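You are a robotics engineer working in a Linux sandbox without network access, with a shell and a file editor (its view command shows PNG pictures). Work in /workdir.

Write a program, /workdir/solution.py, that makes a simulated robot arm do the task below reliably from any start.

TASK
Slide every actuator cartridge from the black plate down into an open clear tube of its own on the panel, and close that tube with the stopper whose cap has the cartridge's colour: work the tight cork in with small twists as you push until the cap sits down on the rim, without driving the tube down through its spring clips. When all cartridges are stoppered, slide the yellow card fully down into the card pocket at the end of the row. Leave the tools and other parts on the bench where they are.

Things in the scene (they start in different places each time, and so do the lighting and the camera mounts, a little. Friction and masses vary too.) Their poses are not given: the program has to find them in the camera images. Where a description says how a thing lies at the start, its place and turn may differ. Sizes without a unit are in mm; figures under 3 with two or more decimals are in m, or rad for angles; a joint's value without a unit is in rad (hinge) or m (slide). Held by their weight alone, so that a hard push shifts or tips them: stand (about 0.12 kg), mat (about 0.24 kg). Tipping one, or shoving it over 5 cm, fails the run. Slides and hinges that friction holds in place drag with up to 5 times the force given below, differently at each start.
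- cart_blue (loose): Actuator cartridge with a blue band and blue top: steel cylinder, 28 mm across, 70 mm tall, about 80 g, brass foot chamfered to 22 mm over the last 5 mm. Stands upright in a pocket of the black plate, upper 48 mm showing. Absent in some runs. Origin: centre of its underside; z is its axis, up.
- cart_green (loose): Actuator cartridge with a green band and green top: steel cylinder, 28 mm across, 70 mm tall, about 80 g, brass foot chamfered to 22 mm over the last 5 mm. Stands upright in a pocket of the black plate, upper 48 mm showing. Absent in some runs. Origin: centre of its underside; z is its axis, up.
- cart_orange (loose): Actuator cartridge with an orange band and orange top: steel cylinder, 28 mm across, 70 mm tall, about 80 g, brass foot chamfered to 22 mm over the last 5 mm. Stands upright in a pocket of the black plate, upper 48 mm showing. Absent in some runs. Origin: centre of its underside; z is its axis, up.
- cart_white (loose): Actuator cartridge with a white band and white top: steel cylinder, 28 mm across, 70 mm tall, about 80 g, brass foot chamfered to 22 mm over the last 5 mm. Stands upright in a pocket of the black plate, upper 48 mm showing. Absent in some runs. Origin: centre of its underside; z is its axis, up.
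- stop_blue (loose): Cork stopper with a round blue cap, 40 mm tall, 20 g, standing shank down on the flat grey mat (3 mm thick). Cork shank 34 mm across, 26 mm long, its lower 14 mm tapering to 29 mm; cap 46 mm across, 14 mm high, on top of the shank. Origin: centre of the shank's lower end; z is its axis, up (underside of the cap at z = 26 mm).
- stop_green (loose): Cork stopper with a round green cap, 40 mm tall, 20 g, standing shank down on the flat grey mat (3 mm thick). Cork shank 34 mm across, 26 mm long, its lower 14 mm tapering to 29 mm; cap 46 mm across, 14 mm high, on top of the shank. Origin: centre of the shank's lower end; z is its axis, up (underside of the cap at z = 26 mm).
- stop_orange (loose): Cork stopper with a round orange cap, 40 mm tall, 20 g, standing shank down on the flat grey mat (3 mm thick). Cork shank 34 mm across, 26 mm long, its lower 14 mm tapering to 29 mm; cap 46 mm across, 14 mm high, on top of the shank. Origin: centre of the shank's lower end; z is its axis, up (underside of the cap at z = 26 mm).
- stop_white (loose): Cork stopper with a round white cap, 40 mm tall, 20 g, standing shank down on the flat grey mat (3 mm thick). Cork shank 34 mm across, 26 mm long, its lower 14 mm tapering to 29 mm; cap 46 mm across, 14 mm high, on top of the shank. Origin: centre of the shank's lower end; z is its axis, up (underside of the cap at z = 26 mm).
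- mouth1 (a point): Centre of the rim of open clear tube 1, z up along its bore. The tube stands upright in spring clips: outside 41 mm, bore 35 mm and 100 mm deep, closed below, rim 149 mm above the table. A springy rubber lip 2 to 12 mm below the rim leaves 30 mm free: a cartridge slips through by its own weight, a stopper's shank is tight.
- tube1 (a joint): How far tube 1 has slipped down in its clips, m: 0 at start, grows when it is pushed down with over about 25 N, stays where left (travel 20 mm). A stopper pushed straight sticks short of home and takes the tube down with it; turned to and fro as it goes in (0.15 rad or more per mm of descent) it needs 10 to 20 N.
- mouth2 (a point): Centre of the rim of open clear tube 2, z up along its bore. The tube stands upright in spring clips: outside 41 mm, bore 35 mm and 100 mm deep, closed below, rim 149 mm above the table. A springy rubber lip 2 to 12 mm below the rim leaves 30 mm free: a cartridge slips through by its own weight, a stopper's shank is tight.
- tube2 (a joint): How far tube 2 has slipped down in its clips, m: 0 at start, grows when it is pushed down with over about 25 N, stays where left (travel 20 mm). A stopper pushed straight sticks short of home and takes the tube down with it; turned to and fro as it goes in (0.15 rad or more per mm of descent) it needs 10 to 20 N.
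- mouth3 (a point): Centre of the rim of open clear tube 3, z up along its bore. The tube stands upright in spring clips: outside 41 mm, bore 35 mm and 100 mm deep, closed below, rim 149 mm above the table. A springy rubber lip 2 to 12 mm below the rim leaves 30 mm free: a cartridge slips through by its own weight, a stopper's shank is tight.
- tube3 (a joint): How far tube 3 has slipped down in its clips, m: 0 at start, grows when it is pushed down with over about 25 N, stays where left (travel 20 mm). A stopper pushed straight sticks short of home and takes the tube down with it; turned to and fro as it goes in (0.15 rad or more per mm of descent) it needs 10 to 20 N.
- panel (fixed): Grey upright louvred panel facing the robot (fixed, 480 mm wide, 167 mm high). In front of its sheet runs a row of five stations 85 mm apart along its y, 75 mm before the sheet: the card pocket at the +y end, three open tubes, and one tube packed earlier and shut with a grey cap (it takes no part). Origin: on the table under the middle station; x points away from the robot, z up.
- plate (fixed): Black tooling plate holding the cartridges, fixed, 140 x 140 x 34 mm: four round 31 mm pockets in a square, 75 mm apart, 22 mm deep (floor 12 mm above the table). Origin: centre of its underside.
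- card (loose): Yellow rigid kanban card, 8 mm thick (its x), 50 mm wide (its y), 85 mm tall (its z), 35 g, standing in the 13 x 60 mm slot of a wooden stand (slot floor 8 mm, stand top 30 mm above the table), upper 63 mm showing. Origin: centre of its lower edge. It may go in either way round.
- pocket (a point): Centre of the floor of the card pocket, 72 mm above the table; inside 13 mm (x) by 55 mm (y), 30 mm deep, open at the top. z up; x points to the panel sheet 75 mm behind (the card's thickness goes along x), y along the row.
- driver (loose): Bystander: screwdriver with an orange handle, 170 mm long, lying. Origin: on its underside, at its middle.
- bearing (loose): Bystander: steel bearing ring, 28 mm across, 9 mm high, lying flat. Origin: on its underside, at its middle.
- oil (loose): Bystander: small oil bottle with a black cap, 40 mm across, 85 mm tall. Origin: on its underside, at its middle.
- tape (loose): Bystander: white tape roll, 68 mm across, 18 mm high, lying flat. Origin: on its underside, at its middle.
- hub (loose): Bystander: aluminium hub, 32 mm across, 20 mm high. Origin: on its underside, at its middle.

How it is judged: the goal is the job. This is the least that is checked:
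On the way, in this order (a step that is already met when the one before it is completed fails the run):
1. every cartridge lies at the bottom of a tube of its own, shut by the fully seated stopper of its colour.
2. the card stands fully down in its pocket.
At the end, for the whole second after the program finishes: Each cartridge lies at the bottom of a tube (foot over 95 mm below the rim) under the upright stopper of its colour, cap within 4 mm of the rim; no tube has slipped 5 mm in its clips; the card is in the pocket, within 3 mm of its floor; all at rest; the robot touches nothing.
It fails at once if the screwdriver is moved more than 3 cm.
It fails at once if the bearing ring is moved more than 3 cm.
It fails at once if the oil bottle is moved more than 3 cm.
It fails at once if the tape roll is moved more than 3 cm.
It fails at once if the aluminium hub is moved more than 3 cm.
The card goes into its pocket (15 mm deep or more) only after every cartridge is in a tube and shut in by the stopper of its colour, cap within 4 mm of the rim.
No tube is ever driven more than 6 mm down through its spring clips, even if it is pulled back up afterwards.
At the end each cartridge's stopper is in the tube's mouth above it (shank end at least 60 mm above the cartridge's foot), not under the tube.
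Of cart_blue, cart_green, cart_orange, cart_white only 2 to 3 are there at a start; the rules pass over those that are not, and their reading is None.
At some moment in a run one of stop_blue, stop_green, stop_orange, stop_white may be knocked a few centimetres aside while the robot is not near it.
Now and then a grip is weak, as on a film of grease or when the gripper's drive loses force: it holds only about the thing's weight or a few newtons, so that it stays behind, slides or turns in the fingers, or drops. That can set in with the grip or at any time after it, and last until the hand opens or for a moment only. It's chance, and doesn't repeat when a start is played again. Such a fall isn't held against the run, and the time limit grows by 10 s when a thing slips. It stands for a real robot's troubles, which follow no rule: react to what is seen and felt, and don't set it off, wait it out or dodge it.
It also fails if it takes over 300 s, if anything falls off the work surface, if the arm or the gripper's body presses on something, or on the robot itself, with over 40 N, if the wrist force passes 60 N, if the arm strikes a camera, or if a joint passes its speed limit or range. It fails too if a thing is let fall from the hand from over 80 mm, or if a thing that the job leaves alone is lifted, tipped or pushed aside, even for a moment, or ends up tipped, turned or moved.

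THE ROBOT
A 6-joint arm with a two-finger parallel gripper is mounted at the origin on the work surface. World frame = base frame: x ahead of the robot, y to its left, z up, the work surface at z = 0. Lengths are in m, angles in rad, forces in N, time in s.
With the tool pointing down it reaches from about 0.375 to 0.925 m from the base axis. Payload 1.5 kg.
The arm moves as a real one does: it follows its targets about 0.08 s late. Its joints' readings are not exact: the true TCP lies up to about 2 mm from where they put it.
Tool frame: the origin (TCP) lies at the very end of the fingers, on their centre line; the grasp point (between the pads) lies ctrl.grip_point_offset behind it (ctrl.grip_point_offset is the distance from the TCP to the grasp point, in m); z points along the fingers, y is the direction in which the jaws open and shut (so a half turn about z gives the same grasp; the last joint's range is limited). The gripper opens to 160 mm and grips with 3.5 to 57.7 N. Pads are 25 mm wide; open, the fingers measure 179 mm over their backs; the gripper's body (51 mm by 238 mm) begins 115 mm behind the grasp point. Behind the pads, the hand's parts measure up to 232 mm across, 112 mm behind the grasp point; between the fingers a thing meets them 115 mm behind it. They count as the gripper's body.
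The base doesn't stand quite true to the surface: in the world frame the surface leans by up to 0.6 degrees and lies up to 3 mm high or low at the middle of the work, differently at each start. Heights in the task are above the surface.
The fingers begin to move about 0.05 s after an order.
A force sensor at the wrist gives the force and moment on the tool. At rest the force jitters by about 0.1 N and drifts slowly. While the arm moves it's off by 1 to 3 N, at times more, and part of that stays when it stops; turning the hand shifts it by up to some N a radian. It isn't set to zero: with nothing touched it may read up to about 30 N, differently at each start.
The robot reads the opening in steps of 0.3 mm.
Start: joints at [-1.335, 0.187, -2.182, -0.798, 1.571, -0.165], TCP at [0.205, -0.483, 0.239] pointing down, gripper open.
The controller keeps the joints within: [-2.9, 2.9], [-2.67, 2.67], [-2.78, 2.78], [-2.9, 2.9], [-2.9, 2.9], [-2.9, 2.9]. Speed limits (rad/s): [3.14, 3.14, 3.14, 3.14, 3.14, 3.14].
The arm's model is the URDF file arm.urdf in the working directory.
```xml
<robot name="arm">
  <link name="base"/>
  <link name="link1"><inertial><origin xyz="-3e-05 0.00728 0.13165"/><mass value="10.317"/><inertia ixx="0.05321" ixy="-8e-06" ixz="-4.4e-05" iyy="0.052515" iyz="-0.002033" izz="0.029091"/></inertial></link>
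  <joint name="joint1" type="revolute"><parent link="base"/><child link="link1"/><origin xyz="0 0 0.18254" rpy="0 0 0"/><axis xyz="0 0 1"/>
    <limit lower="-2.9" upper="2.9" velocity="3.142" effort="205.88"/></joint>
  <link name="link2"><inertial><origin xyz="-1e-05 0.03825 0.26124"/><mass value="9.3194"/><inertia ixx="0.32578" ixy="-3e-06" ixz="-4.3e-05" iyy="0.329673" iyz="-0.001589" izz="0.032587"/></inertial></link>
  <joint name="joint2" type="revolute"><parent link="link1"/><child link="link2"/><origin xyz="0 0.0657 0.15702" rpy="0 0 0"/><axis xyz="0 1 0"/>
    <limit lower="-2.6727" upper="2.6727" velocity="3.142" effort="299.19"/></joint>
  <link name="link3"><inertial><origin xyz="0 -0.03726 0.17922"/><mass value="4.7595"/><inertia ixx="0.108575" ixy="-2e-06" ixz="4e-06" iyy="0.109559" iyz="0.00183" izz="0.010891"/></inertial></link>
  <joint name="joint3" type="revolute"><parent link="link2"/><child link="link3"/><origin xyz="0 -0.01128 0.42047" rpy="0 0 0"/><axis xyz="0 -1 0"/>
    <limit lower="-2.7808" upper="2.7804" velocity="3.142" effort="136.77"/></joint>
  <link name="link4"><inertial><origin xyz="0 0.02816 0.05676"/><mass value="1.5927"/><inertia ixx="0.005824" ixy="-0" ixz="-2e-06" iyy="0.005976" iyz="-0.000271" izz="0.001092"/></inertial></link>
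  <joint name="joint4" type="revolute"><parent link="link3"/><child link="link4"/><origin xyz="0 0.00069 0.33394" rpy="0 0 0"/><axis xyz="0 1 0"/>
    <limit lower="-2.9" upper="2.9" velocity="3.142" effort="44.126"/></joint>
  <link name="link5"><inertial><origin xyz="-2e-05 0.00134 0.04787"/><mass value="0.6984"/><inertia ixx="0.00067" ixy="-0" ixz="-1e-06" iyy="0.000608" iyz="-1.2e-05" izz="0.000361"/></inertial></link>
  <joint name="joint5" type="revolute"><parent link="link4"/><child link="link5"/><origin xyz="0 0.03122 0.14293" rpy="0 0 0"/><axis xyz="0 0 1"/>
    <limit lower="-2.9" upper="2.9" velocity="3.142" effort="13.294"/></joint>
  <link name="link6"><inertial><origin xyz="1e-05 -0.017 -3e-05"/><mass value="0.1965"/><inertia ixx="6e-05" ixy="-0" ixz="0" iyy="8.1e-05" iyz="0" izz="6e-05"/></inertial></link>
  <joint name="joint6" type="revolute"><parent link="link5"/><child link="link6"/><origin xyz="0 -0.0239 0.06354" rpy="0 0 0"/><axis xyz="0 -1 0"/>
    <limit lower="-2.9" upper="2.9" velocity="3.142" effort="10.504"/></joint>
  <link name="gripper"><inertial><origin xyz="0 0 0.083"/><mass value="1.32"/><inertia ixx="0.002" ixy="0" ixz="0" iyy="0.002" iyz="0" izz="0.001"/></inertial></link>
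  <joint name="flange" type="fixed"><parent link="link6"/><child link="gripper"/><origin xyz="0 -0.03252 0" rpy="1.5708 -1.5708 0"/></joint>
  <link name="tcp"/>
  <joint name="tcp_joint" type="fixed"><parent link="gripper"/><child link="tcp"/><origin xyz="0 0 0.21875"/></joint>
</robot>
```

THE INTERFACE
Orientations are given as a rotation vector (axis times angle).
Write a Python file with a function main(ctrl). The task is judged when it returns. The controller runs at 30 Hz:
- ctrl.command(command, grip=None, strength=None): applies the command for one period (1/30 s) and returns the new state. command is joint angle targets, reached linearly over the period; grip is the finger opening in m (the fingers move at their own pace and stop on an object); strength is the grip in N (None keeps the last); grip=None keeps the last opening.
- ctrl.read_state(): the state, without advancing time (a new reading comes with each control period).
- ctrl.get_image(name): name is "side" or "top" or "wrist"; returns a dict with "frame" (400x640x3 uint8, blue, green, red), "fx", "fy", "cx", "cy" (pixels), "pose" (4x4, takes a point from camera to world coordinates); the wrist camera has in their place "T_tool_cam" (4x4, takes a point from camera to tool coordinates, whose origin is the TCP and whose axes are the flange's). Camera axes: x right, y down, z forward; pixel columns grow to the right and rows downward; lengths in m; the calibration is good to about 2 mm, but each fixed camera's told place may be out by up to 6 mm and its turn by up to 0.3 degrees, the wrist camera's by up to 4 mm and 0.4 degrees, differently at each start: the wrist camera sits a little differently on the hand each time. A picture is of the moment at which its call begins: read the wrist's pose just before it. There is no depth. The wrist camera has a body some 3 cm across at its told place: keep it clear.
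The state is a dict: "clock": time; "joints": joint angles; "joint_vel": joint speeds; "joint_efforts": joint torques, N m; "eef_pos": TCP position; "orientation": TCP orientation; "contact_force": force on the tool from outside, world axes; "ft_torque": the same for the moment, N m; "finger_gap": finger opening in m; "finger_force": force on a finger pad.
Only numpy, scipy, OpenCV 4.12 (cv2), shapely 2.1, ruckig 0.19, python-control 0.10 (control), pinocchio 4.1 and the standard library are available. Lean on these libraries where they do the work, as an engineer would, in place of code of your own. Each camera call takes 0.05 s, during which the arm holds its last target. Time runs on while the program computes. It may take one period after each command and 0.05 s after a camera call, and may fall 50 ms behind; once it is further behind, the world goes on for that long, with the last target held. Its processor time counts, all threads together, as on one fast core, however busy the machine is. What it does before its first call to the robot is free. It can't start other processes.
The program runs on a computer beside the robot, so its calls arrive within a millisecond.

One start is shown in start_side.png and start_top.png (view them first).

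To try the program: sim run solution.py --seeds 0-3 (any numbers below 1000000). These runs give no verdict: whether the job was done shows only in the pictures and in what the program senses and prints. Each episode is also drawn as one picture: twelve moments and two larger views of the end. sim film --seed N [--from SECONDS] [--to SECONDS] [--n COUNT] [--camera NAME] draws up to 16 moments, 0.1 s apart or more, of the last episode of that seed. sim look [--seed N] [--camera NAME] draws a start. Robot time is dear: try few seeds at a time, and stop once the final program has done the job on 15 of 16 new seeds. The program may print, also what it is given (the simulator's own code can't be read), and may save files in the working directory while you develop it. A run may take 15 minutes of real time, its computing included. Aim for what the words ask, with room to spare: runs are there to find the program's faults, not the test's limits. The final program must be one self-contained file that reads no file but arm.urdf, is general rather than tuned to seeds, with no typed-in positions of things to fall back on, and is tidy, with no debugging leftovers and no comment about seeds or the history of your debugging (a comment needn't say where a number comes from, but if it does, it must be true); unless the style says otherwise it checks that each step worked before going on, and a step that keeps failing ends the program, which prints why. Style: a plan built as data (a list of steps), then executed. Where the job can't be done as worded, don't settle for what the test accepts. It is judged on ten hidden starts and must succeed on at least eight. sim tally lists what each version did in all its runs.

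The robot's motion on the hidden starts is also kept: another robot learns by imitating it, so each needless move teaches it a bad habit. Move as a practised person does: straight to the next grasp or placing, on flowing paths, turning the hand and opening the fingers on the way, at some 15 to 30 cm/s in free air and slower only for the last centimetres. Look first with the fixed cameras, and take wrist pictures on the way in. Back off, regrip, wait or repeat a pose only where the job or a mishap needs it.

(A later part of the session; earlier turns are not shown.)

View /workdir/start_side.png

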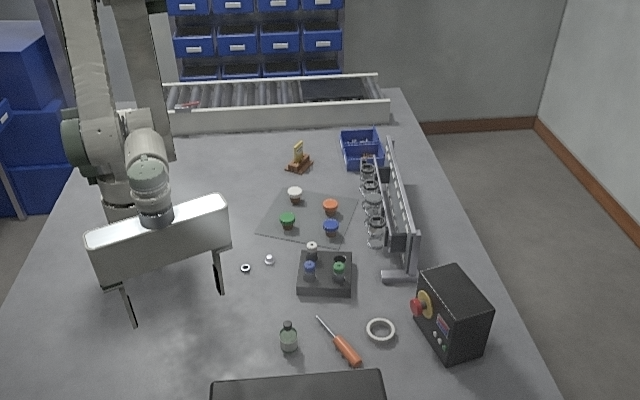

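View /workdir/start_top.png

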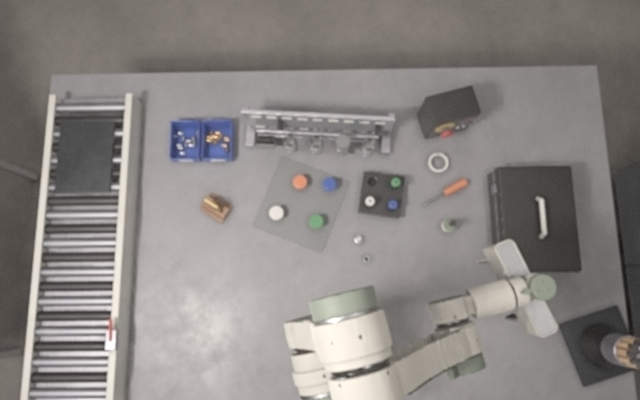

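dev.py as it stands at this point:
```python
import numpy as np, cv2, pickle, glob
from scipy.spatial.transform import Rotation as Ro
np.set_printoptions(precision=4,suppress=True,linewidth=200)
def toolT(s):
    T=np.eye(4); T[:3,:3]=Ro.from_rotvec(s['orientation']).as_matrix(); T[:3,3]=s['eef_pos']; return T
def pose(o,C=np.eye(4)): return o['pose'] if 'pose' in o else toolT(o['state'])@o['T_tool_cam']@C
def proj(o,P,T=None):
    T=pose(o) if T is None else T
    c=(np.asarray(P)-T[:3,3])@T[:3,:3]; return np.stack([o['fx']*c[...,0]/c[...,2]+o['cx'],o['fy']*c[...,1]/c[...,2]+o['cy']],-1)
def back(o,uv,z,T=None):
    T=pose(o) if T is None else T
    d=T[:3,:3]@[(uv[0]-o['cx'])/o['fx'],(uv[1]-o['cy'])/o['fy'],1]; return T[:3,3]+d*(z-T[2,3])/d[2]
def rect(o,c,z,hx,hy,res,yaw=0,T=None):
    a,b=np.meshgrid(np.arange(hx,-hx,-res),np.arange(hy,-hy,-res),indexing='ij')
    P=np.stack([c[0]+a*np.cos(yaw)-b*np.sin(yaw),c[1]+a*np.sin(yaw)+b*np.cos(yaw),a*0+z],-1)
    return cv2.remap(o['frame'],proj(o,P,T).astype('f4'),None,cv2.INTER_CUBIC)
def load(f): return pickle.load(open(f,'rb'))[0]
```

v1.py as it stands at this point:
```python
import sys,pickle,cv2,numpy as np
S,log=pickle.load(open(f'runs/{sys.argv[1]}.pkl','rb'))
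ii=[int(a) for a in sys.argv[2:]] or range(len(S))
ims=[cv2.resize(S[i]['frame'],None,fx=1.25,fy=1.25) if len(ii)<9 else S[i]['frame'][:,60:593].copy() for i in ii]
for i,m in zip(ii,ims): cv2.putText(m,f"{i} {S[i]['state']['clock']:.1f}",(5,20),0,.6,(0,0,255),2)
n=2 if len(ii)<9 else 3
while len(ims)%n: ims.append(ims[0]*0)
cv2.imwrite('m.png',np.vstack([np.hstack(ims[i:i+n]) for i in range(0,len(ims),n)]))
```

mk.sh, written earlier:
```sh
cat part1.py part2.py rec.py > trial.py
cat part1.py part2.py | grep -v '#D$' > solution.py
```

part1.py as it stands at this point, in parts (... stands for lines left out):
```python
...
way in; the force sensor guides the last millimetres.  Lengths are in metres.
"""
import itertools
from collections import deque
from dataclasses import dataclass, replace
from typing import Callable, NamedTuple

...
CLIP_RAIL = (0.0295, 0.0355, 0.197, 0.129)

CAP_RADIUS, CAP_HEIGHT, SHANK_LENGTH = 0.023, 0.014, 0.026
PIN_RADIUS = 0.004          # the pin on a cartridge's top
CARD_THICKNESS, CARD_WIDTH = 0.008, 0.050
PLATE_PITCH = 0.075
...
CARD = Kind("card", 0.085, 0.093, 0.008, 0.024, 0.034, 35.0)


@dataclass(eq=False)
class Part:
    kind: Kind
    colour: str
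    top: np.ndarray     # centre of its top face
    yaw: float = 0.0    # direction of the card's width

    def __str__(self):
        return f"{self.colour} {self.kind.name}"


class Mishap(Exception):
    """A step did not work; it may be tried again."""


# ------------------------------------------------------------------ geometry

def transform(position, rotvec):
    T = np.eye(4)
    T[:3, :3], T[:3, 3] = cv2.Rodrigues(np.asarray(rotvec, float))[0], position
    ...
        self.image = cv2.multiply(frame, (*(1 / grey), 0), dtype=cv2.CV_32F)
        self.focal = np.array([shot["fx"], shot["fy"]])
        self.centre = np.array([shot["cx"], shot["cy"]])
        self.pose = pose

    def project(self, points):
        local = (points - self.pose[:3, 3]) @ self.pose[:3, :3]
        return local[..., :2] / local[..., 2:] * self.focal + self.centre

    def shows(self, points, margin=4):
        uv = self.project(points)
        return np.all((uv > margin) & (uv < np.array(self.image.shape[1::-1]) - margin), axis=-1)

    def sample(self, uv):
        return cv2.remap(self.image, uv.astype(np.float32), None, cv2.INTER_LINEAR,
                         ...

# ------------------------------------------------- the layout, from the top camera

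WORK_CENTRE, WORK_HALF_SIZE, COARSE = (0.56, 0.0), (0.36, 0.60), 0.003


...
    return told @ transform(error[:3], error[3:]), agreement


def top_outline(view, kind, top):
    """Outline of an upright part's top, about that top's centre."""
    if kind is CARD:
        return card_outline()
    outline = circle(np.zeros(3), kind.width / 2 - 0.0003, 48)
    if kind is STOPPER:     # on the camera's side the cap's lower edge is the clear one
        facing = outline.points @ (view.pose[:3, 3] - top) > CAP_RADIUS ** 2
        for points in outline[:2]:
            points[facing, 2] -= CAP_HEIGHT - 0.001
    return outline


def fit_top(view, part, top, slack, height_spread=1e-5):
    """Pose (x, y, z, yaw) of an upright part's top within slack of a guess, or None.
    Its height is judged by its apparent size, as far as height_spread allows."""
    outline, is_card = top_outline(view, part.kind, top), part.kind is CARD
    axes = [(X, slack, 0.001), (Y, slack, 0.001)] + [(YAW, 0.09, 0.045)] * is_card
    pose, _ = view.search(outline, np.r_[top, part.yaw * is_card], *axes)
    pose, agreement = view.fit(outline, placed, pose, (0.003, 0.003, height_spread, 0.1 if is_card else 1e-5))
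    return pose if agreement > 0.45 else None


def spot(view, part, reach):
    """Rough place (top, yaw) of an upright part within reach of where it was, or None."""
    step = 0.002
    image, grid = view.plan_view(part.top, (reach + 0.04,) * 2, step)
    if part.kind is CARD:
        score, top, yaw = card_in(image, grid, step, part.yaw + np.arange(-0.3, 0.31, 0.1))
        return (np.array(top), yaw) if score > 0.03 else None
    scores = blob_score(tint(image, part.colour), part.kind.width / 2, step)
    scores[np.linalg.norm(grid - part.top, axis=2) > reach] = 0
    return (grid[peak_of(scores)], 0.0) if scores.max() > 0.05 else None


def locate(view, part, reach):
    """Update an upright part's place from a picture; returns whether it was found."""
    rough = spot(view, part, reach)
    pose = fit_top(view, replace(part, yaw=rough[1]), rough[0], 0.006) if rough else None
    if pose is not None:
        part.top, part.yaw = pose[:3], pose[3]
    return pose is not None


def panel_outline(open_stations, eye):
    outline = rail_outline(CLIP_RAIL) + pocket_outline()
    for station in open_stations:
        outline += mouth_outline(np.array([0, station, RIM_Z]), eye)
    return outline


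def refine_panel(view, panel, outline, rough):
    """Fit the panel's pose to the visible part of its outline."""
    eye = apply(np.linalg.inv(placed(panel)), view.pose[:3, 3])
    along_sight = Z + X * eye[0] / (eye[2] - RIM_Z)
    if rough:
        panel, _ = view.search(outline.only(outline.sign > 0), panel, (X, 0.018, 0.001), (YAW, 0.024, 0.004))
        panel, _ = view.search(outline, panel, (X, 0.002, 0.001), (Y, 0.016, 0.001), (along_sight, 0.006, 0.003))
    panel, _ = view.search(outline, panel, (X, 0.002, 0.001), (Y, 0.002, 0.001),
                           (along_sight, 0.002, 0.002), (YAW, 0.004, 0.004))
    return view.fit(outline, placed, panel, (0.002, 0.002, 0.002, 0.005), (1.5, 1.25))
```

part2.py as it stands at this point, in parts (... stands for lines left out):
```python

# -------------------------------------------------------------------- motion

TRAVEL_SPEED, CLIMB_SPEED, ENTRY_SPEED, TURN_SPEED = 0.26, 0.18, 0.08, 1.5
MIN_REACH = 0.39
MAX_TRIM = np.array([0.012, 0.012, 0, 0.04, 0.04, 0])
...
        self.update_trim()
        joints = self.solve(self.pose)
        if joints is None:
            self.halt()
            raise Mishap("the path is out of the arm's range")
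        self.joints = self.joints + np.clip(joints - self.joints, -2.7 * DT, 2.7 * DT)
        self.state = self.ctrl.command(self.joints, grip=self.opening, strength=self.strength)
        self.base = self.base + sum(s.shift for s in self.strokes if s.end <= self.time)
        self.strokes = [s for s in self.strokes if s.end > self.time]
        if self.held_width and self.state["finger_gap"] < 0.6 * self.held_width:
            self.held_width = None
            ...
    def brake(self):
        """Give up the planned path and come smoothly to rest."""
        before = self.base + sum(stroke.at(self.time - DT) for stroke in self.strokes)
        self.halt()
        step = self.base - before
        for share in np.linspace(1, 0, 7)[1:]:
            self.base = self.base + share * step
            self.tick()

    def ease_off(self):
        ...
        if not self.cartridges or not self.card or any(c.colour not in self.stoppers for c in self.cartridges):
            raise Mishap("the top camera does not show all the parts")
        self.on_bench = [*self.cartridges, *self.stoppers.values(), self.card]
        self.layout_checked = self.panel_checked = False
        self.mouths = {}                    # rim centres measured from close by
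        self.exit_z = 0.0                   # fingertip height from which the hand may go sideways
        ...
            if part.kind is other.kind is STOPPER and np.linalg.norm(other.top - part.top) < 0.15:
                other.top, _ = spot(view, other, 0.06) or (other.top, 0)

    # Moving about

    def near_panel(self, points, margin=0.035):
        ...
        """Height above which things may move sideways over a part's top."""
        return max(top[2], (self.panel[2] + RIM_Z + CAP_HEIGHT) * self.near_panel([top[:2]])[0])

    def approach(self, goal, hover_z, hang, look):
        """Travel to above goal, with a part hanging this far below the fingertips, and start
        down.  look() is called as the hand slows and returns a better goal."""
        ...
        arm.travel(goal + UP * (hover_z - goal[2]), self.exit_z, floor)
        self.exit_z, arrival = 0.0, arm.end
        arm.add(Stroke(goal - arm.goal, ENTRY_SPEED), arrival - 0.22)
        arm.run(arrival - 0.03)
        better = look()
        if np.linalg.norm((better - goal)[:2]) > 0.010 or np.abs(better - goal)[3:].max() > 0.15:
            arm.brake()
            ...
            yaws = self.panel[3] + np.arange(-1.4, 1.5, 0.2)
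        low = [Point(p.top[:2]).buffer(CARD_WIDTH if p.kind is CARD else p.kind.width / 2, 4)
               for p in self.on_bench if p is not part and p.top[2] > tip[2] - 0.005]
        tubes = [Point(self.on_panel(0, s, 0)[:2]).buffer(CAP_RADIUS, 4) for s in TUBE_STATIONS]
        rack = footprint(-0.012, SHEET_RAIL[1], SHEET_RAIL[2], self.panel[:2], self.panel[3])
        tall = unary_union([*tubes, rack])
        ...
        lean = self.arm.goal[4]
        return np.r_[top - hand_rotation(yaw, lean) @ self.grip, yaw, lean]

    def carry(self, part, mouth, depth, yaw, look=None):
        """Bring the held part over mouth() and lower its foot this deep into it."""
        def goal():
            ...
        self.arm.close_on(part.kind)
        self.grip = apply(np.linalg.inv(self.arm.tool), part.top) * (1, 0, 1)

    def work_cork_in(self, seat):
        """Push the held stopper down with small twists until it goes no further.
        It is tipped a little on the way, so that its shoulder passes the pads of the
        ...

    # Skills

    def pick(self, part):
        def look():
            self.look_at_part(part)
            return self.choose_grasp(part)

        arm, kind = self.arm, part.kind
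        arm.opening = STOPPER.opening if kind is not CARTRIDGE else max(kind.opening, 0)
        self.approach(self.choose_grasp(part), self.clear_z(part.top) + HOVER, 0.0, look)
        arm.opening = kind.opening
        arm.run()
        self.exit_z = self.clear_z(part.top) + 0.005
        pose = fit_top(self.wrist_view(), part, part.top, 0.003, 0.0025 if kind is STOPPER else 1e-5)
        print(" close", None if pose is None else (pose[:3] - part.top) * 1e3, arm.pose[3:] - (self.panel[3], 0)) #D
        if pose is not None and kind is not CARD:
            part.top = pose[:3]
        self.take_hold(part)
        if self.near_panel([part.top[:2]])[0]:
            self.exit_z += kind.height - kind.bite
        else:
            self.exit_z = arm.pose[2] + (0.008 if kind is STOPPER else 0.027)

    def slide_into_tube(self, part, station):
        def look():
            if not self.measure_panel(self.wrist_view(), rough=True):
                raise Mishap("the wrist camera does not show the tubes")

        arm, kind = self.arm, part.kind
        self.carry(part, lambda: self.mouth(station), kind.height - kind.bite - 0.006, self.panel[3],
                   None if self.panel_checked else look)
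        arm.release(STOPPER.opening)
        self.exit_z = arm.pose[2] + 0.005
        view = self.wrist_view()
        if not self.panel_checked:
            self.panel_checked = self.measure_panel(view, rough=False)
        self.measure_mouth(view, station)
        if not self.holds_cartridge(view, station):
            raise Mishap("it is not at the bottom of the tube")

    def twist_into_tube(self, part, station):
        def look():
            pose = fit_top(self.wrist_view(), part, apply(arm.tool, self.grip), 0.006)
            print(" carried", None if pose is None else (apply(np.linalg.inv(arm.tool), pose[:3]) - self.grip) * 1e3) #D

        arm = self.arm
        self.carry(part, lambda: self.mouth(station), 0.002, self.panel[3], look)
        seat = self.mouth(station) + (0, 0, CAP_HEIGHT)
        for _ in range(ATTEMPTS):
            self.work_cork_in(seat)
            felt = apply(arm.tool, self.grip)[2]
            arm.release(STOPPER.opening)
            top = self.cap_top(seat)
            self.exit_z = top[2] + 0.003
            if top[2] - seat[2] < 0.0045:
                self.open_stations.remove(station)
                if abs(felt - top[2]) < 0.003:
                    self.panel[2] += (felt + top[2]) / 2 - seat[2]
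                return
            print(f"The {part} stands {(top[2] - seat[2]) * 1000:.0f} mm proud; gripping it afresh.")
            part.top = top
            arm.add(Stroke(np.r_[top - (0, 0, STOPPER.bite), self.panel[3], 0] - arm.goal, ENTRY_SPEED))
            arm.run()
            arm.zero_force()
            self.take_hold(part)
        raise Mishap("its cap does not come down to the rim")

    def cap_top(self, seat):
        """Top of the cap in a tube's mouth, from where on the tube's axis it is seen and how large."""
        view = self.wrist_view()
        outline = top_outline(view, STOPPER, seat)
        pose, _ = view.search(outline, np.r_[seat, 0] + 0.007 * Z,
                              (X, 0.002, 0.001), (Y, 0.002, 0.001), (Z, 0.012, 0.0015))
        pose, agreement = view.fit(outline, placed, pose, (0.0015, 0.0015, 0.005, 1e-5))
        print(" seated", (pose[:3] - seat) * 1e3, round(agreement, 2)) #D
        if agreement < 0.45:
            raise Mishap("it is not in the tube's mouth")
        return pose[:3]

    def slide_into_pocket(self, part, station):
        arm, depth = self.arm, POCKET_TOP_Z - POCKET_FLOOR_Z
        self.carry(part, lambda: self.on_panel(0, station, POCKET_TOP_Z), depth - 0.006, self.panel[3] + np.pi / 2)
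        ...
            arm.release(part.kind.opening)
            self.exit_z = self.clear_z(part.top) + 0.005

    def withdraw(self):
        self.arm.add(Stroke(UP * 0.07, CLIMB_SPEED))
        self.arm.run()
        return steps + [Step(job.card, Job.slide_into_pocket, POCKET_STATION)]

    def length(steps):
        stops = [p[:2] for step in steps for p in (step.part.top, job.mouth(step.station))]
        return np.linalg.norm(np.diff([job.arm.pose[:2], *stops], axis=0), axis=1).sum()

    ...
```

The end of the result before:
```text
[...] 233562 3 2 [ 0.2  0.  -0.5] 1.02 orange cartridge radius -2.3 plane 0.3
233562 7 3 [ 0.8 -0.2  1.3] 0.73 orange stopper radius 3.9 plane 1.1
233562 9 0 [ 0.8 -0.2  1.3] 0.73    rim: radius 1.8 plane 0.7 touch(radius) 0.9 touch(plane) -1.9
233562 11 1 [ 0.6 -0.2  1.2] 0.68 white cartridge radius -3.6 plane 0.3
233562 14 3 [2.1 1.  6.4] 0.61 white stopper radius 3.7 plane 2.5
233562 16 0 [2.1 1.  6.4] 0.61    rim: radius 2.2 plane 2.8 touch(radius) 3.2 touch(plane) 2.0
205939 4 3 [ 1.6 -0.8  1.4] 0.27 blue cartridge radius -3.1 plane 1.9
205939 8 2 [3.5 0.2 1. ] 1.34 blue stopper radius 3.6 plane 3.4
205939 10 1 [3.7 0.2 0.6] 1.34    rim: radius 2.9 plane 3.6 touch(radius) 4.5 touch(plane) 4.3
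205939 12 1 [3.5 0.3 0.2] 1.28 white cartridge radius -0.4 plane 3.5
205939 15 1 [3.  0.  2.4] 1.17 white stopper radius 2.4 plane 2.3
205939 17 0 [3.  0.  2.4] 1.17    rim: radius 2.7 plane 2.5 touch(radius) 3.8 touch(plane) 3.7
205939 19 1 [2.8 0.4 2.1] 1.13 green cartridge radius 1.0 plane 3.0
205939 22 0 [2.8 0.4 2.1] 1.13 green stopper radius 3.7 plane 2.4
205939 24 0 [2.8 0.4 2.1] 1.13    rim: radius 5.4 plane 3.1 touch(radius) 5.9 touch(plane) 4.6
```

```bash
cd /workdir; cat > t17.py <<'E'
from trial import *
from dev import load,glob,toolT
np.set_printoptions(precision=3,suppress=True,linewidth=200)
L=load('runs/207869.pkl'); v=View(L[0],L[0]['pose']); C,_=calibrate_wrist_camera(L[1],L[1]['state']['finger_gap']); ss=find_stoppers(v,find_cartridges(v))
w=View(L[13],toolT(L[13]['state'])@C); print(find_panel(v),find_bottle(v),L[13]['state']['eef_pos'],L[14]['state']['eef_pos'])
for s in ss: print(s,s.top,spot(w,s,.06))
E
python3 t17.py; python3 v1.py 207869 13 14
```

View /workdir/m.png

```text
[ 0.68  -0.017  0.    -0.057] [ 0.404 -0.462  0.085] [ 0.548 -0.253  0.075] [ 0.55  -0.254  0.027]
blue stopper [ 0.551 -0.252  0.043] (array([ 0.553, -0.256,  0.043]), 0.0)
green stopper [ 0.518 -0.336  0.043] (array([ 0.55 , -0.296,  0.043]), 0.0)
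orange stopper [ 0.35  -0.282  0.043] None
white stopper [ 0.374 -0.207  0.043] (array([ 0.432, -0.195,  0.043]), 0.0)
```

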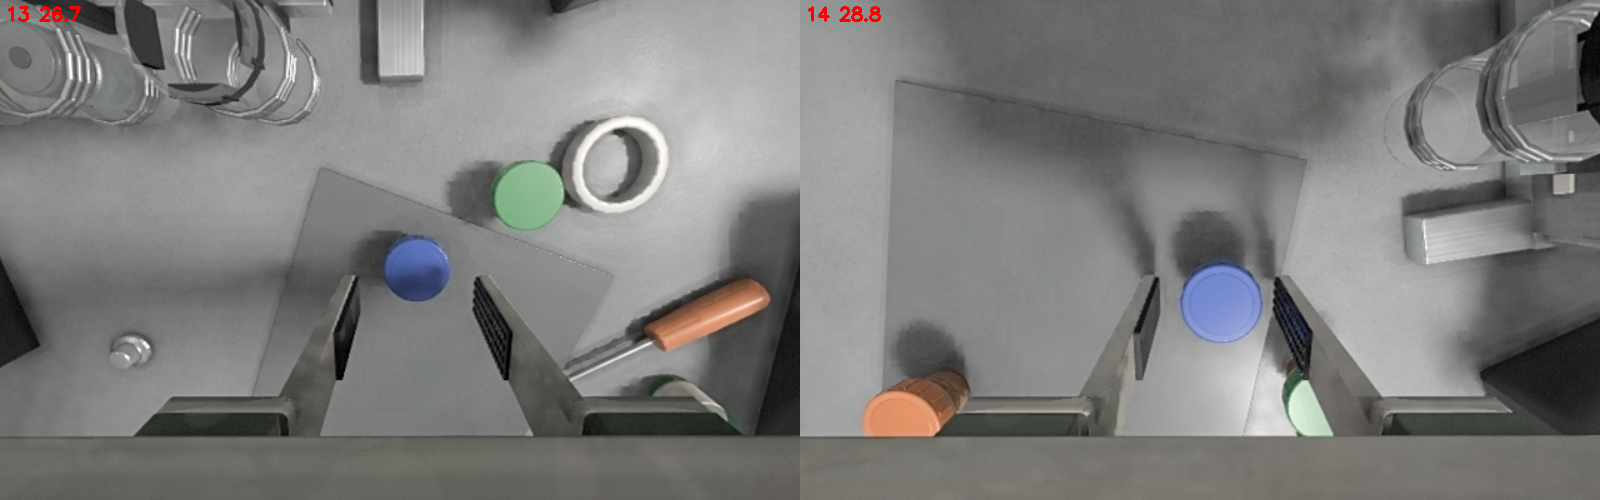

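```bash
cd /workdir; python3 - <<'E'
s=open('part1.py').read()
a=s.index('@dataclass(eq=False)'); b=s.index('class Mishap')
s=s[:a]+'''@dataclass(eq=False)
class Part:
    kind: Kind
    colour: str
    top: np.ndarray                 # centre of its top face
    yaw: float = 0.0                # direction of the card's width
    level: float = 0.0              # height of its top above the bench
    eye: np.ndarray | None = None   # where the wrist camera last saw it from
    moved: bool = False

    def __post_init__(self):
        self.level = self.level or self.kind.top_z

    def __str__(self):
        return f"{self.colour} {self.kind.name}"


'''+s[b:]
s=s.replace('''        self.pose = pose

''','''        self.pose, self.eye = pose, pose[:3, 3]
        self.hidden = Point()       # the part of the picture that the hand covers

''')
s=s.replace("(points - self.pose[:3, 3])","(points - self.eye)").replace("view.pose[:3, 3]","view.eye")
s=s.replace("        return np.all((uv > margin) & (uv < np.array(self.image.shape[1::-1]) - margin), axis=-1)\n",'''        inside = np.all((uv > margin) & (uv < np.array(self.image.shape[1::-1]) - margin), axis=-1)
        return inside & ~contains_xy(self.hidden, uv[..., 0], uv[..., 1])

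    def visible(self, outline, pose):
        return outline.only(self.shows(apply(placed(pose), outline.points)))
''')
a=s.index('def top_outline(')
s=s[:a]+'''def top_outline(view, kind, top):
    """Outline of an upright part's coloured top, about that top's centre."""
    if kind is CARD:
        return card_outline()
    if kind is STOPPER:
        outline, band = circle(np.array([0, 0, -0.0005]), CAP_RADIUS - 0.0003, 48), CAP_HEIGHT - 0.0015
    else:
        outline, band = circle(np.array([0, 0, -0.001]), kind.width / 2), BAND_HEIGHT - 0.001
    facing = outline.points[:, :2] @ (view.eye - top)[:2] > (kind.width / 2) ** 2
    for points in outline[:2]:      # on the camera's side the lower edge is the clear one
        points[facing, 2] -= band
    return outline if kind is STOPPER else outline + circle(np.zeros(3), PIN_RADIUS, 20)


def fit_top(view, kind, pose, slack, least=0.5):
    """Pose (x, y, z, yaw) of an upright part's top within slack of a guess, or None."""
    whole = top_outline(view, kind, pose[:3])
    outline = view.visible(whole, pose)
    if len(outline.sign) < 0.6 * len(whole.sign):
        return None
    axes = [(X, slack, 0.001), (Y, slack, 0.001)] + [(YAW, 0.09, 0.045)] * (kind is CARD)
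    pose, _ = view.search(outline, pose, *axes)
    pose, agreement = view.fit(outline, placed, pose, (0.003, 0.003, 1e-6, 0.1 if kind is CARD else 1e-6))
    return pose if agreement > least else None


def locate_card(view, card, reach):
    """The end of the card that faces the camera shows yellow all the way down,
    so its place along its width is taken from the far end of the yellow."""
    image, grid = view.plan_view(card.top, (reach + 0.04,) * 2, 0.002)
    score, top, yaw = card_in(image, grid, 0.002, card.yaw + np.arange(-0.3, 0.31, 0.1))
    if score < 0.02:
        return None
    away = np.array([np.cos(yaw), np.sin(yaw), 0])
    away *= np.sign(away @ (top - view.eye))
    steps = np.arange(0, 0.07, 0.001)
    across = np.outer(np.linspace(-0.002, 0.002, 5), (-away[1], away[0], 0))
    yellow = tint(view.sample(view.project(top + np.outer(steps, away)[:, None] + across)), "yellow").max(1)
    end = steps[np.argmax(yellow < 0.3 * yellow[:10].mean())]
    return fit_top(view, CARD, np.r_[top + (end - CARD_WIDTH / 2) * away, yaw], 0.004)


def locate(view, part, reach, least=0.5):
    """Pose of an upright part's top within reach of where it was, or None."""
    if part.kind is CARD:
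        return locate_card(view, part, reach)
    step = 0.002 if reach < 0.05 else 0.003
    image, grid = view.plan_view(part.top, (reach + 0.04,) * 2, step)
    shade = tint(image, part.colour)
    scores = blob_score(shade if part.colour == "white" else np.maximum(shade, 0), part.kind.width / 2, step)
    scores[np.linalg.norm(grid - part.top, axis=2) > reach] = 0
    for _ in range(2):
        top = grid[peak_of(scores)]
        pose = fit_top(view, part.kind, np.r_[top, 0], 0.007, least) if scores.max() > 0.05 else None
        if pose is not None:
            return pose
        scores[np.linalg.norm(grid - top, axis=2) < 0.025] = 0
    return None


def panel_outline(open_stations, eye):
    x0, x1, half, z = CLIP_RAIL
    outline = rectangle(x0, x1, -half, half, z, 1, 32, 2) + pocket_outline()
    for station in open_stations:
        outline += mouth_outline(np.array([0, station, RIM_Z]), eye)
    return outline


def along_sight(point, eye, z):
    """The point at height z on the line of sight from eye through point."""
    return eye + (point - eye) * (z - eye[2]) / (point[2] - eye[2])


class Bench:
    """The plane of the work surface, triangulated from parts seen from several places."""

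    def __init__(self):
        self.plane = np.zeros(3)    # height at the middle of the work, slopes along x and y
        self.sights = defaultdict(list)

    def height(self, point):
        return self.plane @ np.r_[1, point[:2] - WORK_CENTRE]

    def note(self, part):
        slant = (part.top - part.eye)[:2] / (part.top - part.eye)[2]
        self.sights[part].append(np.r_[along_sight(part.top, part.eye, part.level)[:2], slant])

    def refit(self):
        spread = np.array([0.002, 0.006, 0.006])
        rows, misses = [np.eye(3)], [np.zeros(3)]
        for sights in map(np.array, self.sights.values()):
            apart = (sights - sights.mean(0)) / 0.0006
            rows.append(np.outer(apart[:, 2:], np.r_[1, sights[0, :2] - WORK_CENTRE] * spread))
            misses.append(apart[:, :2].ravel())
        A, b = np.vstack(rows), np.concatenate(misses)
        self.plane = spread * least_squares(lambda x: A @ x + b, self.plane / spread, lambda x: A,
                                            loss="soft_l1", max_nfev=15).x
'''
s=s.replace("import deque","import defaultdict, deque").replace("import dataclass, replace","import dataclass")
s=s.replace("PIN_RADIUS = 0.004          # the pin on a cartridge's top","BAND_HEIGHT, PIN_RADIUS = 0.019, 0.004      # a cartridge's coloured band, and the pin on its top")
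s=s.replace("WORK_CENTRE, WORK_HALF_SIZE, COARSE = (0.56, 0.0)","WORK_CENTRE, WORK_HALF_SIZE, COARSE = (0.54, 0.0)")
open('part1.py','w').write(s)

s=open('part2.py').read()
a=s.index('        self.layout_checked = self.panel_checked'); b=s.index('    # Moving about')
s=s[:a]+'''        self.bench = Bench()
        self.layout_checked = False
        self.panel_eye = None               # where the wrist camera last saw the panel from
        self.held, self.grasp_tool = None, None
        self.exit_z = 0.0                   # fingertip height from which the hand may go sideways

    @property
    def grip(self):
        """Top of the held part in the tool frame; the fingers have centred it between them."""
        return apply(np.linalg.inv(self.grasp_tool), self.held.top) * (1, 0, 1)

    def on_panel(self, station, z):
        point = apply(placed(self.panel), (0, station, z))
        level = self.bench.height(point) + z
        return np.r_[point[:2], level] if self.panel_eye is None else along_sight(point, self.panel_eye, level)

    # Seeing

    def fixed_view(self, name):
        shot = self.ctrl.get_image(name)
        return View(shot, shot["pose"])

    def wrist_view(self, mask_load=True):
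        arm = self.arm
        arm.state = self.ctrl.read_state()
        view = View(self.ctrl.get_image("wrist"), arm.tool @ self.camera)
        half = arm.state["finger_gap"] / 2
        blocks = [((-0.013, 0.013), (s * half, s * (half + 0.013)), (-0.12, 0.0)) for s in (-1, 1)]
        blocks.append(((-0.03, 0.03), (-0.12, 0.12), (-0.13, -0.11)))
        if self.held and mask_load:
            reach = (CARD_WIDTH if self.held.kind is CARD else self.held.kind.width) / 2 + 0.002
            blocks.append(((-reach, reach), (-half, half), self.grip[2] + np.array([0, self.held.kind.height])))
        corners = [view.project(apply(arm.tool, list(itertools.product(*block)))) for block in blocks]
        view.hidden = unary_union([MultiPoint(uv).convex_hull for uv in corners])
        return view

    def record(self, view, part, pose):
        if part.eye is not None and np.linalg.norm(pose[:3] - part.top) > 0.008:
            part.moved = True
        part.top, part.yaw, part.eye = pose[:3], pose[3], view.eye
        if not part.moved and part.kind is not CARD:
            self.bench.note(part)

    def survey(self, view, target=None):
        """Correct the places of the parts in sight, and the bench's plane with them.
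        Returns whether the target was among them."""
        errors, seen = [], []
        for part in self.on_bench:
            if part is not target and (part is self.held or part.kind is CARD or not view.shows(part.top, 20)):
                continue
            least = 0.5 if part is target else 0.7
            pose = None
            if part.eye is not None and part.kind is not CARD:
                pose = fit_top(view, part.kind, np.r_[part.top, 0], 0.004, 0.7)
            if pose is None:
                pose = locate(view, part, 0.10 if part.kind is STOPPER else 0.025, least)
            if pose is not None:
                errors.append(pose[:3] - part.top)
                if part is target or np.linalg.norm(errors[-1]) > 0.008: print(part, errors[-1] * 1e3) #D
                seen.append(part)
                self.record(view, part, pose)
        if errors and not self.layout_checked:      # the top camera's error is much the same everywhere
            self.layout_checked, error = True, np.median(errors, axis=0)
            self.panel[:3] += error
            self.bottle = self.bottle + error
            for part in set(self.on_bench) - set(seen):
                part.top = part.top + error
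        self.bench.refit()
        for part in self.on_bench:
            z = self.bench.height(part.top) + part.level
            part.top = np.r_[part.top[:2], z] if part.eye is None else along_sight(part.top, part.eye, z)
        return target in seen

    def measure_station(self, view, station):
        """Fit the panel to the picture, giving most weight to the surroundings of one station."""
        eye = apply(np.linalg.inv(placed(self.panel)), view.eye)
        outline = view.visible(panel_outline(self.open_stations, eye), self.panel)
        place, yaw = self.on_panel(station, RIM_Z), self.panel[3]
        before = place #D
        if self.panel_eye is None:
            pose, nearer = np.r_[self.panel[:2], place[2] - RIM_Z, yaw], Z + X * eye[0] / (eye[2] - RIM_Z)
            pose, _ = view.search(outline.only(outline.sign > 0), pose, (X, 0.014, 0.001), (YAW, 0.024, 0.004))
            pose, _ = view.search(outline, pose, (X, 0.002, 0.001), (Y, 0.014, 0.001), (nearer, 0.003, 0.003))
            place, yaw = along_sight(apply(placed(pose), (0, station, RIM_Z)), view.eye, place[2]), pose[3]
        local = outline.only(abs(outline.points[:, 1] - station) < 0.11).moved(transform((0, -station, -RIM_Z), (0, 0, 0)))
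        sideways = 0.002 * (station != POCKET_STATION)
        pose, _ = view.search(local, np.r_[place, yaw], (X, 0.004, 0.0007), (Y, sideways, 0.0007), (YAW, 0.006, 0.006))
        pose, agreement = view.fit(local, placed, pose, (0.002, sideways + 0.0003, 1e-6, 0.005), (1.5, 1.25))
        print("station", station, (pose - np.r_[before, self.panel[3]]) * 1e3, round(agreement, 2), self.bench.plane * 1e3) #D
        if agreement > 0.45:
            self.panel, self.panel_eye = np.r_[apply(placed(pose), (0, -station, -RIM_Z)), pose[3]], view.eye
        if self.panel_eye is None:
            raise Mishap("the wrist camera does not show the tubes")

    def holds_cartridge(self, view, station):
        """Whether the pin of a cartridge shows where it would if that stood on the tube's floor."""
        pin = np.r_[self.on_panel(station, RIM_Z) + (0, 0, CARTRIDGE.height - TUBE_DEPTH), 0]
        _, score = view.search(circle(np.zeros(3), PIN_RADIUS, 16), pin, (X, 0.004, 0.0005), (Y, 0.005, 0.0005))
        print("pin", round(float(score), 3)) #D
        return score > 0.085

    def cap_top(self, seat):
        """Top of the cap in a tube's mouth, from where on the tube's axis it is seen and how large."""
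        view = self.wrist_view()
        outline = top_outline(view, STOPPER, seat)
        pose, _ = view.search(outline, np.r_[seat, 0] + 0.009 * Z,
                              (X, 0.002, 0.001), (Y, 0.002, 0.001), (Z, 0.0135, 0.0015))
        pose, agreement = view.fit(outline, placed, pose, (0.001, 0.0015, 0.005, 1e-6))
        print(" seated", (pose[:3] - seat) * 1e3, round(agreement, 2)) #D
        if agreement < 0.5:
            raise Mishap("it is not in the tube's mouth")
        return pose[:3]

    def check_grip(self):
        """See whether the held stopper has slid along the fingers, and allow for it."""
        view, top = self.wrist_view(mask_load=False), np.r_[apply(self.arm.tool, self.grip), 0]
        outline = view.visible(top_outline(view, STOPPER, top[:3]), top)
        pose, _ = view.search(outline, top, (Z, 0.012, 0.001))
        pose, agreement = view.fit(outline, placed, pose, (0.0003, 0.001, 0.004, 1e-6))
        print(" carried", (pose - top) * 1e3, round(agreement, 2)) #D
        if agreement < 0.4:
            raise Mishap("it has turned in the fingers")
        if abs(pose[2] - top[2]) > 0.002:
            self.grasp_tool[2, 3] -= pose[2] - top[2]

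'''+s[b:]
s=s.replace("self.on_panel(0, s, 0)[:2]","self.on_panel(s, RIM_Z)[:2]").replace("job.mouth(step.station)","job.on_panel(step.station, RIM_Z)")
s=s.replace("def approach(self, goal, hover_z, hang, look):","def approach(self, goal, hover_z, hang, look, opening=None):")
s=s.replace("        arm.run(arrival - 0.03)\n","        arm.run((arm.time + arrival) / 2 - 0.15)\n        arm.opening = opening or arm.opening\n        arm.run(arrival - 0.03)\n")
a=s.index('    def carry('); b=s.index('    def work_cork_in')
s=s[:a]+'''    def carry(self, station, mouth_z, depth, yaw, look):
        """Bring the held part over a station and lower its foot this deep into the mouth."""
        def goal():
            return self.holding_at(self.on_panel(station, mouth_z) + (0, 0, kind.height - depth), yaw)

        def better_goal():
            look()
            return goal()

        kind = self.held.kind
        self.approach(goal(), goal()[2] + depth + HOVER, kind.height - kind.bite, better_goal)
        self.lower_in(4.0)

    def take_hold(self, part):
        self.arm.close_on(part.kind)
        self.held, self.grasp_tool = part, self.arm.tool

    def let_go(self, opening):
        self.held = None
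        self.arm.release(opening)

'''+s[b:]
a=s.index('    # Skills'); b=s.index('    def withdraw')
s=s[:a]+'''    # Skills

    def pick(self, part):
        def look():
            if not self.survey(self.wrist_view(), part):
                raise Mishap("it is not where it was")
            return self.choose_grasp(part)

        arm, kind = self.arm, part.kind
        self.approach(self.choose_grasp(part), self.clear_z(part.top) + HOVER, 0.0, look, kind.opening)
        arm.run()
        self.exit_z = self.clear_z(part.top) + 0.005
        view = self.wrist_view()
        pose = fit_top(view, kind, np.r_[part.top, part.yaw], 0.002)
        print(" close", None if pose is None else (pose[:3] - part.top) * 1e3, arm.pose[3:] - (self.panel[3], 0)) #D
        if pose is not None:
            self.record(view, part, pose)
        self.take_hold(part)
        if self.near_panel([part.top[:2]])[0]:
            self.exit_z += kind.height - kind.bite
        else:
            self.exit_z = arm.pose[2] + (0.008 if kind is STOPPER else 0.027)

    def slide_into_tube(self, part, station):
        def look():
            view = self.wrist_view()
            self.survey(view)
            self.measure_station(view, station)
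            return view

        self.carry(station, RIM_Z, part.kind.height - part.kind.bite - 0.006, self.panel[3], look)
        self.let_go(STOPPER.opening)
        self.exit_z = self.arm.pose[2] + 0.005
        if not self.holds_cartridge(look(), station):
            raise Mishap("it is not at the bottom of the tube")

    def twist_into_tube(self, part, station):
        arm = self.arm
        self.carry(station, RIM_Z, 0.002, self.panel[3], self.check_grip)
        seat = self.on_panel(station, RIM_Z) + (0, 0, CAP_HEIGHT)
        for _ in range(ATTEMPTS):
            self.work_cork_in(seat)
            self.let_go(STOPPER.opening)
            self.exit_z = arm.pose[2] + 0.03
            part.top = self.cap_top(seat)
            if part.top[2] - seat[2] < 0.004:
                self.exit_z = part.top[2] + 0.003
                self.open_stations.remove(station)
                return
            print(f"The {part} stands {(part.top[2] - seat[2]) * 1000:.0f} mm proud; gripping it afresh.")
            arm.add(Stroke(np.r_[part.top - (0, 0, STOPPER.bite), self.panel[3], 0] - arm.goal, ENTRY_SPEED))
            arm.run()
            arm.zero_force()
            self.take_hold(part)
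        raise Mishap("its cap does not come down to the rim")

    def slide_into_pocket(self, part, station):
        arm, depth = self.arm, POCKET_TOP_Z - POCKET_FLOOR_Z
        self.carry(station, POCKET_TOP_Z, depth - 0.005, self.panel[3] + np.pi / 2,
                   lambda: self.measure_station(self.wrist_view(), station))
        arm.add(Stroke(UP * -0.010, 0.018))
        touch = arm.run_until_touch(3.0)
        home = self.on_panel(station, POCKET_TOP_Z) + (0, 0, CARD.height - depth)
        print("card", touch, (apply(arm.tool, self.grip) - home) * 1e3, arm.force) #D
        arm.ease_off()
        self.let_go(CARD.opening)
        self.exit_z = home[2] + 0.01
        pose = locate(self.wrist_view(), Part(CARD, part.colour, home, arm.pose[3]), 0.02)
        print(" card seen", None if pose is None else (pose[:3] - home) * 1e3) #D

    def recover(self, part):
        arm = self.arm
        arm.brake()
        if not arm.held_width:
            self.let_go(part.kind.opening)
            self.exit_z = self.clear_z(part.top) + 0.005

'''+s[b:]
s=s.replace('''                self.halt()
                return True
        return False

    def feel''','''                self.halt()
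                self.base[2] = self.tool[2, 3]      # the target had run ahead of the hand
                return True
        return False

    def feel''')
s=s.replace("0.26, 0.18, 0.08, 1.5","0.26, 0.18, 0.07, 1.5")
open('part2.py','w').write(s)
E
sed -i 's/if self.panel_eye is None:\n            raise/&/' part2.py; sh mk.sh; sim run trial.py --seeds 17-20
```

```text
seed 17: ran (44.63 s, 0.1 s of it while the program computed)
  peaks (forces smoothed over 0.04 s; joint_speed as a share of its limit): {'wrist_N': 19.84, 'joint_speed': 0.81}
  printed:
    [2.1 #2] orange cartridge [ 9.01 -8.35 -0.  ]
    [2.1 #2] white cartridge [ 9.04 -8.44 -0.  ]
    [3.5 #3]  close [ 0.17  0.11 -0.  ] [-0.  0.]
    [5.7 #4] station -0.085 [4.08 3.6  0.   6.75] 0.56 [-0.1   0.02  0.27]
    [7.2 #5] station -0.085 [-1.16  0.48  0.    9.86] 0.57 [-0.1   0.02  0.27]
    [7.2 #5] pin 0.12
    [9.5 #6] orange stopper [-5.12  2.11  0.  ]
    [10.3 #7]  close [ 0.32 -0.24  0.  ] [-0.  0.]
    [12.8 #8]  carried [0.64 0.12 2.77 0.  ] 0.87
    [17.8 #8]  depth 26.5 max 20 xy [-0.65 -0.87] (2.6,0,0,1) (4.1,-1,-2,8) (11.2,-2,-3,8) (14.6,-2,-2,13) (17,-4,0,20) (23.7,2,1,11) (26.5,-4,2,18)
    [18.2 #9]  seated [ 0.35 -0.11  2.27] 0.83
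    [19.9 #10] white cartridge [-0.49  0.37 -0.  ]
    [20.8 #11]  close [-0.35 -0.07 -0.  ] [-0.  0.]
    [23.2 #12] station 0.085 [  1.2    0.99   0.   -11.92] 0.61 [1.13 0.16 3.47]
    [24.7 #13] station 0.085 [-1.19 -0.1  -0.   -4.92] 0.51 [1.13 0.16 3.47]
    [24.7 #13] pin 0.12
    [26.4 #14] white stopper [1.21 0.43 0.  ]
    [27.2 #15]  close [-0.1  -0.16  0.  ] [-0.  0.]
    [29.2 #16]  carried [ 1.07  0.44  2.46 -0.  ] 0.79
    [34.1 #16]  depth 24.8 max 21 xy [-0.68 -0.73] (2.9,-1,-1,2) (7.9,0,-2,2) (10.8,-1,-2,8) (13.6,0,-1,14) (16.4,4,1,14) (22.2,0,1,12)
    [34.6 #17]  seated [ 0.4  -0.32  0.62] 0.85
    [37.0 #18] yellow card [-2.73  2.55 -0.  ]
    [37.9 #19]  close [-0.3  -0.63  0.  ] [1.17 0.  ]
    [40.5 #20] station 0.17 [-1.19  0.01 -0.   -0.47] 0.76 [ 1.06 -0.68  2.49]
    [42.0 #20] card True [ 0.26 -0.31 -1.43] [-0.7  -0.15  3.44]
    [42.5 #21]  card seen [-0.34  0.38  0.  ]
    [43.3 #21] Done: every cartridge is stoppered and the card is in its pocket.
    rec 233562
seed 18: ran (18.44 s, 0.11 s of it while the program computed)
  peaks (forces smoothed over 0.04 s; joint_speed as a share of its limit): {'wrist_N': 9.56, 'joint_speed': 0.3}
  printed:
    [3.4 #2] blue cartridge [-1.24 -2.19  0.  ]
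    [4.3 #3]  close [-1.01 -0.27 -0.  ] [-0.  0.]
    [6.8 #4] station -0.085 [  3.35   2.1    0.   -12.95] 0.48 [ 0.5  -0.49  0.72]
    [7.3 #4]  touch 34.25172880773453 [-3.2  -0.29  6.05]
    [7.6 #4]  touch 35.089077877308526 [-1.84  0.33  4.13]
    [8.6 #4]  touch 29.594556764673847 [-3.98  2.45  5.85]
    [9.3 #4] The blue cartridge, attempt 1: it does not go in.
    [10.2 #5] station -0.085 [-0.21  0.32  0.   -1.45] 0.57 [ 0.53 -0.48  0.64]
    [10.8 #5]  touch 32.93187323620184 [-4.05  1.2   9.55]
    [11.1 #5]  touch 31.11240212620789 [-4.59  0.65  4.75]
    [11.5 #5]  touch 30.24932399310995 [-3.89  1.88  4.81]
    [11.6 #5] The blue cartridge, attempt 2: it does not go in.
    [12.5 #6] station -0.085 [ 0.03 -0.45  0.   -0.63] 0.54 [ 0.53 -0.48  0.63]
    [13.1 #6]  touch 33.52115196446842 [-3.72  1.09  8.32]
    [13.3 #6]  touch 33.07649342987923 [-4.23  1.98  6.71]
    [14.3 #6]  touch 27.480735745491007 [-3.63  0.79  4.28]
    [14.4 #6] The blue cartridge, attempt 3: it does not go in.
    [15.3 #7] station -0.085 [-0.18  0.56  0.    0.9 ] 0.59 [ 0.54 -0.48  0.63]
    [15.9 #7]  touch 30.214681140449397 [-2.13 -0.21  4.12]
    [16.1 #7]  touch 29.43938633670426 [-3.92  1.2   4.01]
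    [17.0 #7]  touch 23.30902746275751 [-2.2   2.46  4.64]
    [17.1 #7] The blue cartridge, attempt 4: it does not go in.
    [17.1 #7] Stopped: the blue cartridge could not be put in place.
    rec 205939
seed 19: ran (56.1 s, 0.1 s of it while the program computed)
  peaks (forces smoothed over 0.04 s; joint_speed as a share of its limit): {'wrist_N': 22.68, 'joint_speed': 0.73}
  printed:
    [2.0 #2] orange cartridge [-3.91 -6.81 -0.  ]
    [2.0 #2] white cartridge [ -2.21 -10.48  -0.  ]
    [2.9 #3]  close [-0.32 -0.37 -0.  ] [-0.  0.]
    [5.2 #4] station -0.085 [ 3.25  2.21  0.   -7.9 ] 0.67 [ 0.11 -0.13 -0.23]
    [6.8 #5] station -0.085 [-0.79 -0.21 -0.   -2.38] 0.59 [ 0.11 -0.13 -0.23]
    [6.8 #5] pin 0.12
    [8.6 #6] orange stopper [-1.24  4.01 -0.  ]
    [9.3 #7]  close [-0.44 -0.25  0.  ] [-0.  0.]
    [11.4 #8]  carried [ 0.24 -0.02  1.17 -0.  ] 0.82
    [17.0 #8]  depth 27.1 max 25 xy [-0.89  0.08] (2.6,0,0,0) (6.3,-4,-2,9) (7.7,-3,-2,17) (14.8,-2,-1,11) (18.8,-3,1,15) (19.6,2,1,17) (23.9,5,0,9)
    [17.5 #9]  seated [-0.02 -0.13  3.86] 0.79
    [19.6 #10] white cartridge [ 1.32 -0.31 -0.  ]
    [20.5 #11]  close [-0.44  0.07 -0.  ] [-0.  0.]
    [23.5 #12] station 0.085 [-2.57  0.67  0.   14.42] 0.68 [-0.27  0.15  1.81]
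    [24.0 #12]  touch 35.51365533978523 [-1.73  1.03  4.66]
    [24.4 #12]  touch 35.78133596408548 [-2.68  0.11  5.85]
    [25.8 #12]  touch 12.298325480227746 [-4.64 -0.3   4.43]
    [26.4 #12] The white cartridge, attempt 1: it does not go in.
    [27.5 #13] station 0.085 [-0.26  1.85 -0.   -0.64] 0.63 [-0.27  0.15  1.81]
    [28.0 #13]  touch 36.181180459433584 [-0.63 -1.77  4.02]
    [30.3 #13]  touch 30.119714241654965 [-5.58  0.66  4.49]
    [30.6 #13]  touch 27.898215476836796 [-7.25  1.8   5.01]
    [31.4 #13] The white cartridge, attempt 2: it does not go in.
    [32.4 #14] station 0.085 [-0.03  0.51  0.   -0.11] 0.72 [-0.27  0.15  1.81]
    [32.9 #14]  touch 34.28543772769007 [-4.51 -1.01 11.77]
    [33.2 #14]  touch 36.332848641571935 [-0.8  -1.77  4.05]
    [35.7 #15] station 0.085 [ 0.27 -0.14 -0.    1.73] 0.58 [-0.27  0.15  1.81]
    [35.7 #15] pin 0.118
    [37.5 #16] white stopper [-34.55 -16.48   0.  ]
    [38.9 #17]  close [-0.46 -0.64 -0.  ] [-0.  0.]
    [40.9 #18]  carried [ 0.1  -0.01  0.49  0.  ] 0.92
    [45.9 #18]  depth 26.9 max 23 xy [-1.51 -3.61] (2.8,-1,0,2) (3.9,-1,-4,10) (10.5,7,-3,1) (14.9,-4,-4,12) (17.4,-5,-1,20) (23.6,2,2,10) (26.9,-7,2,20)
    [46.3 #19]  seated [-2.13 -3.46 -0.04] 0.73
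    [48.6 #20] yellow card [-1.27  6.78 -0.  ]
    [49.5 #21]  close [-0.08 -1.72 -0.  ] [2. 0.]
    [52.1 #22] station 0.17 [-3.26 -1.3  -0.   -7.14] 0.86 [0.98 1.62 5.28]
    [53.5 #22] card True [0.6  0.42 0.56] [-1.47 -0.89  7.6 ]
    [54.0 #23]  card seen [-0.38 -0.06 -0.  ]
    [54.8 #23] Done: every cartridge is stoppered and the card is in its pocket.
    rec 223316
seed 20: ran (52.09 s, 0.11 s of it while the program computed)
  peaks (forces smoothed over 0.04 s; joint_speed as a share of its limit): {'wrist_N': 21.9, 'joint_speed': 0.78}
  printed:
    [2.0 #2] green cartridge [1.   8.01 0.  ]
    [2.0 #2] white cartridge [ 1.16  8.83 -0.  ]
    [2.9 #3]  close [-0.67 -0.21 -0.  ] [-0.  0.]
    [5.0 #4] station -0.085 [ 0.73 -2.06  0.   -8.12] 0.48 [ 0.42 -0.4  -0.87]
    [6.5 #5] station -0.085 [-0.67  0.06  0.    2.98] 0.6 [ 0.42 -0.4  -0.87]
    [6.5 #5] pin 0.12
    [8.9 #6] white stopper [-4.71 -1.15  0.  ]
    [9.7 #7]  close [ 0.16 -0.12 -0.  ] [-0.  0.]
    [12.2 #8]  carried [ 0.04  0.24 -0.32  0.  ] 0.85
    [17.1 #8]  depth 24.8 max 21 xy [ 0.37 -0.09] (2.7,1,0,0) (7.1,3,0,2) (10.7,2,0,10) (13.9,0,-1,14) (18.5,3,0,11) (23.7,-2,0,17)
    [17.6 #9]  seated [1.8  0.24 1.73] 0.83
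    [19.3 #10] green cartridge [-0.39  1.09 -0.  ]
    [20.2 #11]  close [-0.41 -0.11  0.  ] [-0.  0.]
    [22.3 #12] station 0.0 [ 1.13  0.75 -0.   -0.59] 0.69 [ 1.74 -0.61 -2.33]
    [22.9 #12]  touch 32.45194490031708 [-3.95  1.01  7.69]
    [23.2 #12]  touch 33.85114900585506 [-2.42  1.04  4.71]
    [24.6 #12]  touch 7.445534312332414 [-5.82  0.32  4.49]
    [25.3 #12] The green cartridge, attempt 1: it does not go in.
    [26.3 #13] station 0.0 [ 0.22 -2.31 -0.   -1.43] 0.74 [ 1.74 -0.61 -2.33]
    [26.9 #13]  touch 33.023343128777135 [-5.22  2.   12.97]
    [28.6 #13]  touch 12.998116691474825 [0.37 5.49 4.13]
    [29.9 #14] station 0.0 [-0.11  2.12 -0.    1.19] 0.59 [ 1.74 -0.61 -2.33]
    [29.9 #14] pin 0.12
    [32.5 #15] green stopper [2.32 1.74 0.  ]
    [33.3 #16]  close [ 0.15 -0.21  0.  ] [-0.  0.]
    [36.0 #17]  carried [-0.18 -0.02  0.07  0.  ] 0.79
    [40.9 #17]  depth 25.1 max 20 xy [-0.95  0.09] (3,-2,1,3) (8.2,-1,0,3) (11.1,-2,0,10) (14,0,-1,14) (17.3,3,0,11) (22.8,1,-1,10)
    [41.4 #18]  seated [-0.34  0.52  2.35] 0.79
    [44.4 #19] yellow card [-0.9   2.66 -0.  ]
    [45.3 #20]  close [-0.74  0.62  0.  ] [2.04 0.  ]
    [48.2 #21] station 0.17 [-3.92 -0.3  -0.   -2.76] 0.86 [ 1.63 -0.14 -3.56]
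    [49.5 #21] card True [0.49 0.12 1.79] [-0.06 -0.38  5.3 ]
    [50.0 #22]  card seen [-0.93 -1.04  0.  ]
    [50.8 #22] Done: every cartridge is stoppered and the card is in its pocket.
    rec 221627
seed 17 drawn, picture: /workdir/pics/film_53_17.png
seed 18 drawn, picture: /workdir/pics/film_53_18.png
seed 19 drawn, picture: /workdir/pics/film_53_19.png
seed 20 drawn, picture: /workdir/pics/film_53_20.png
4 run
```

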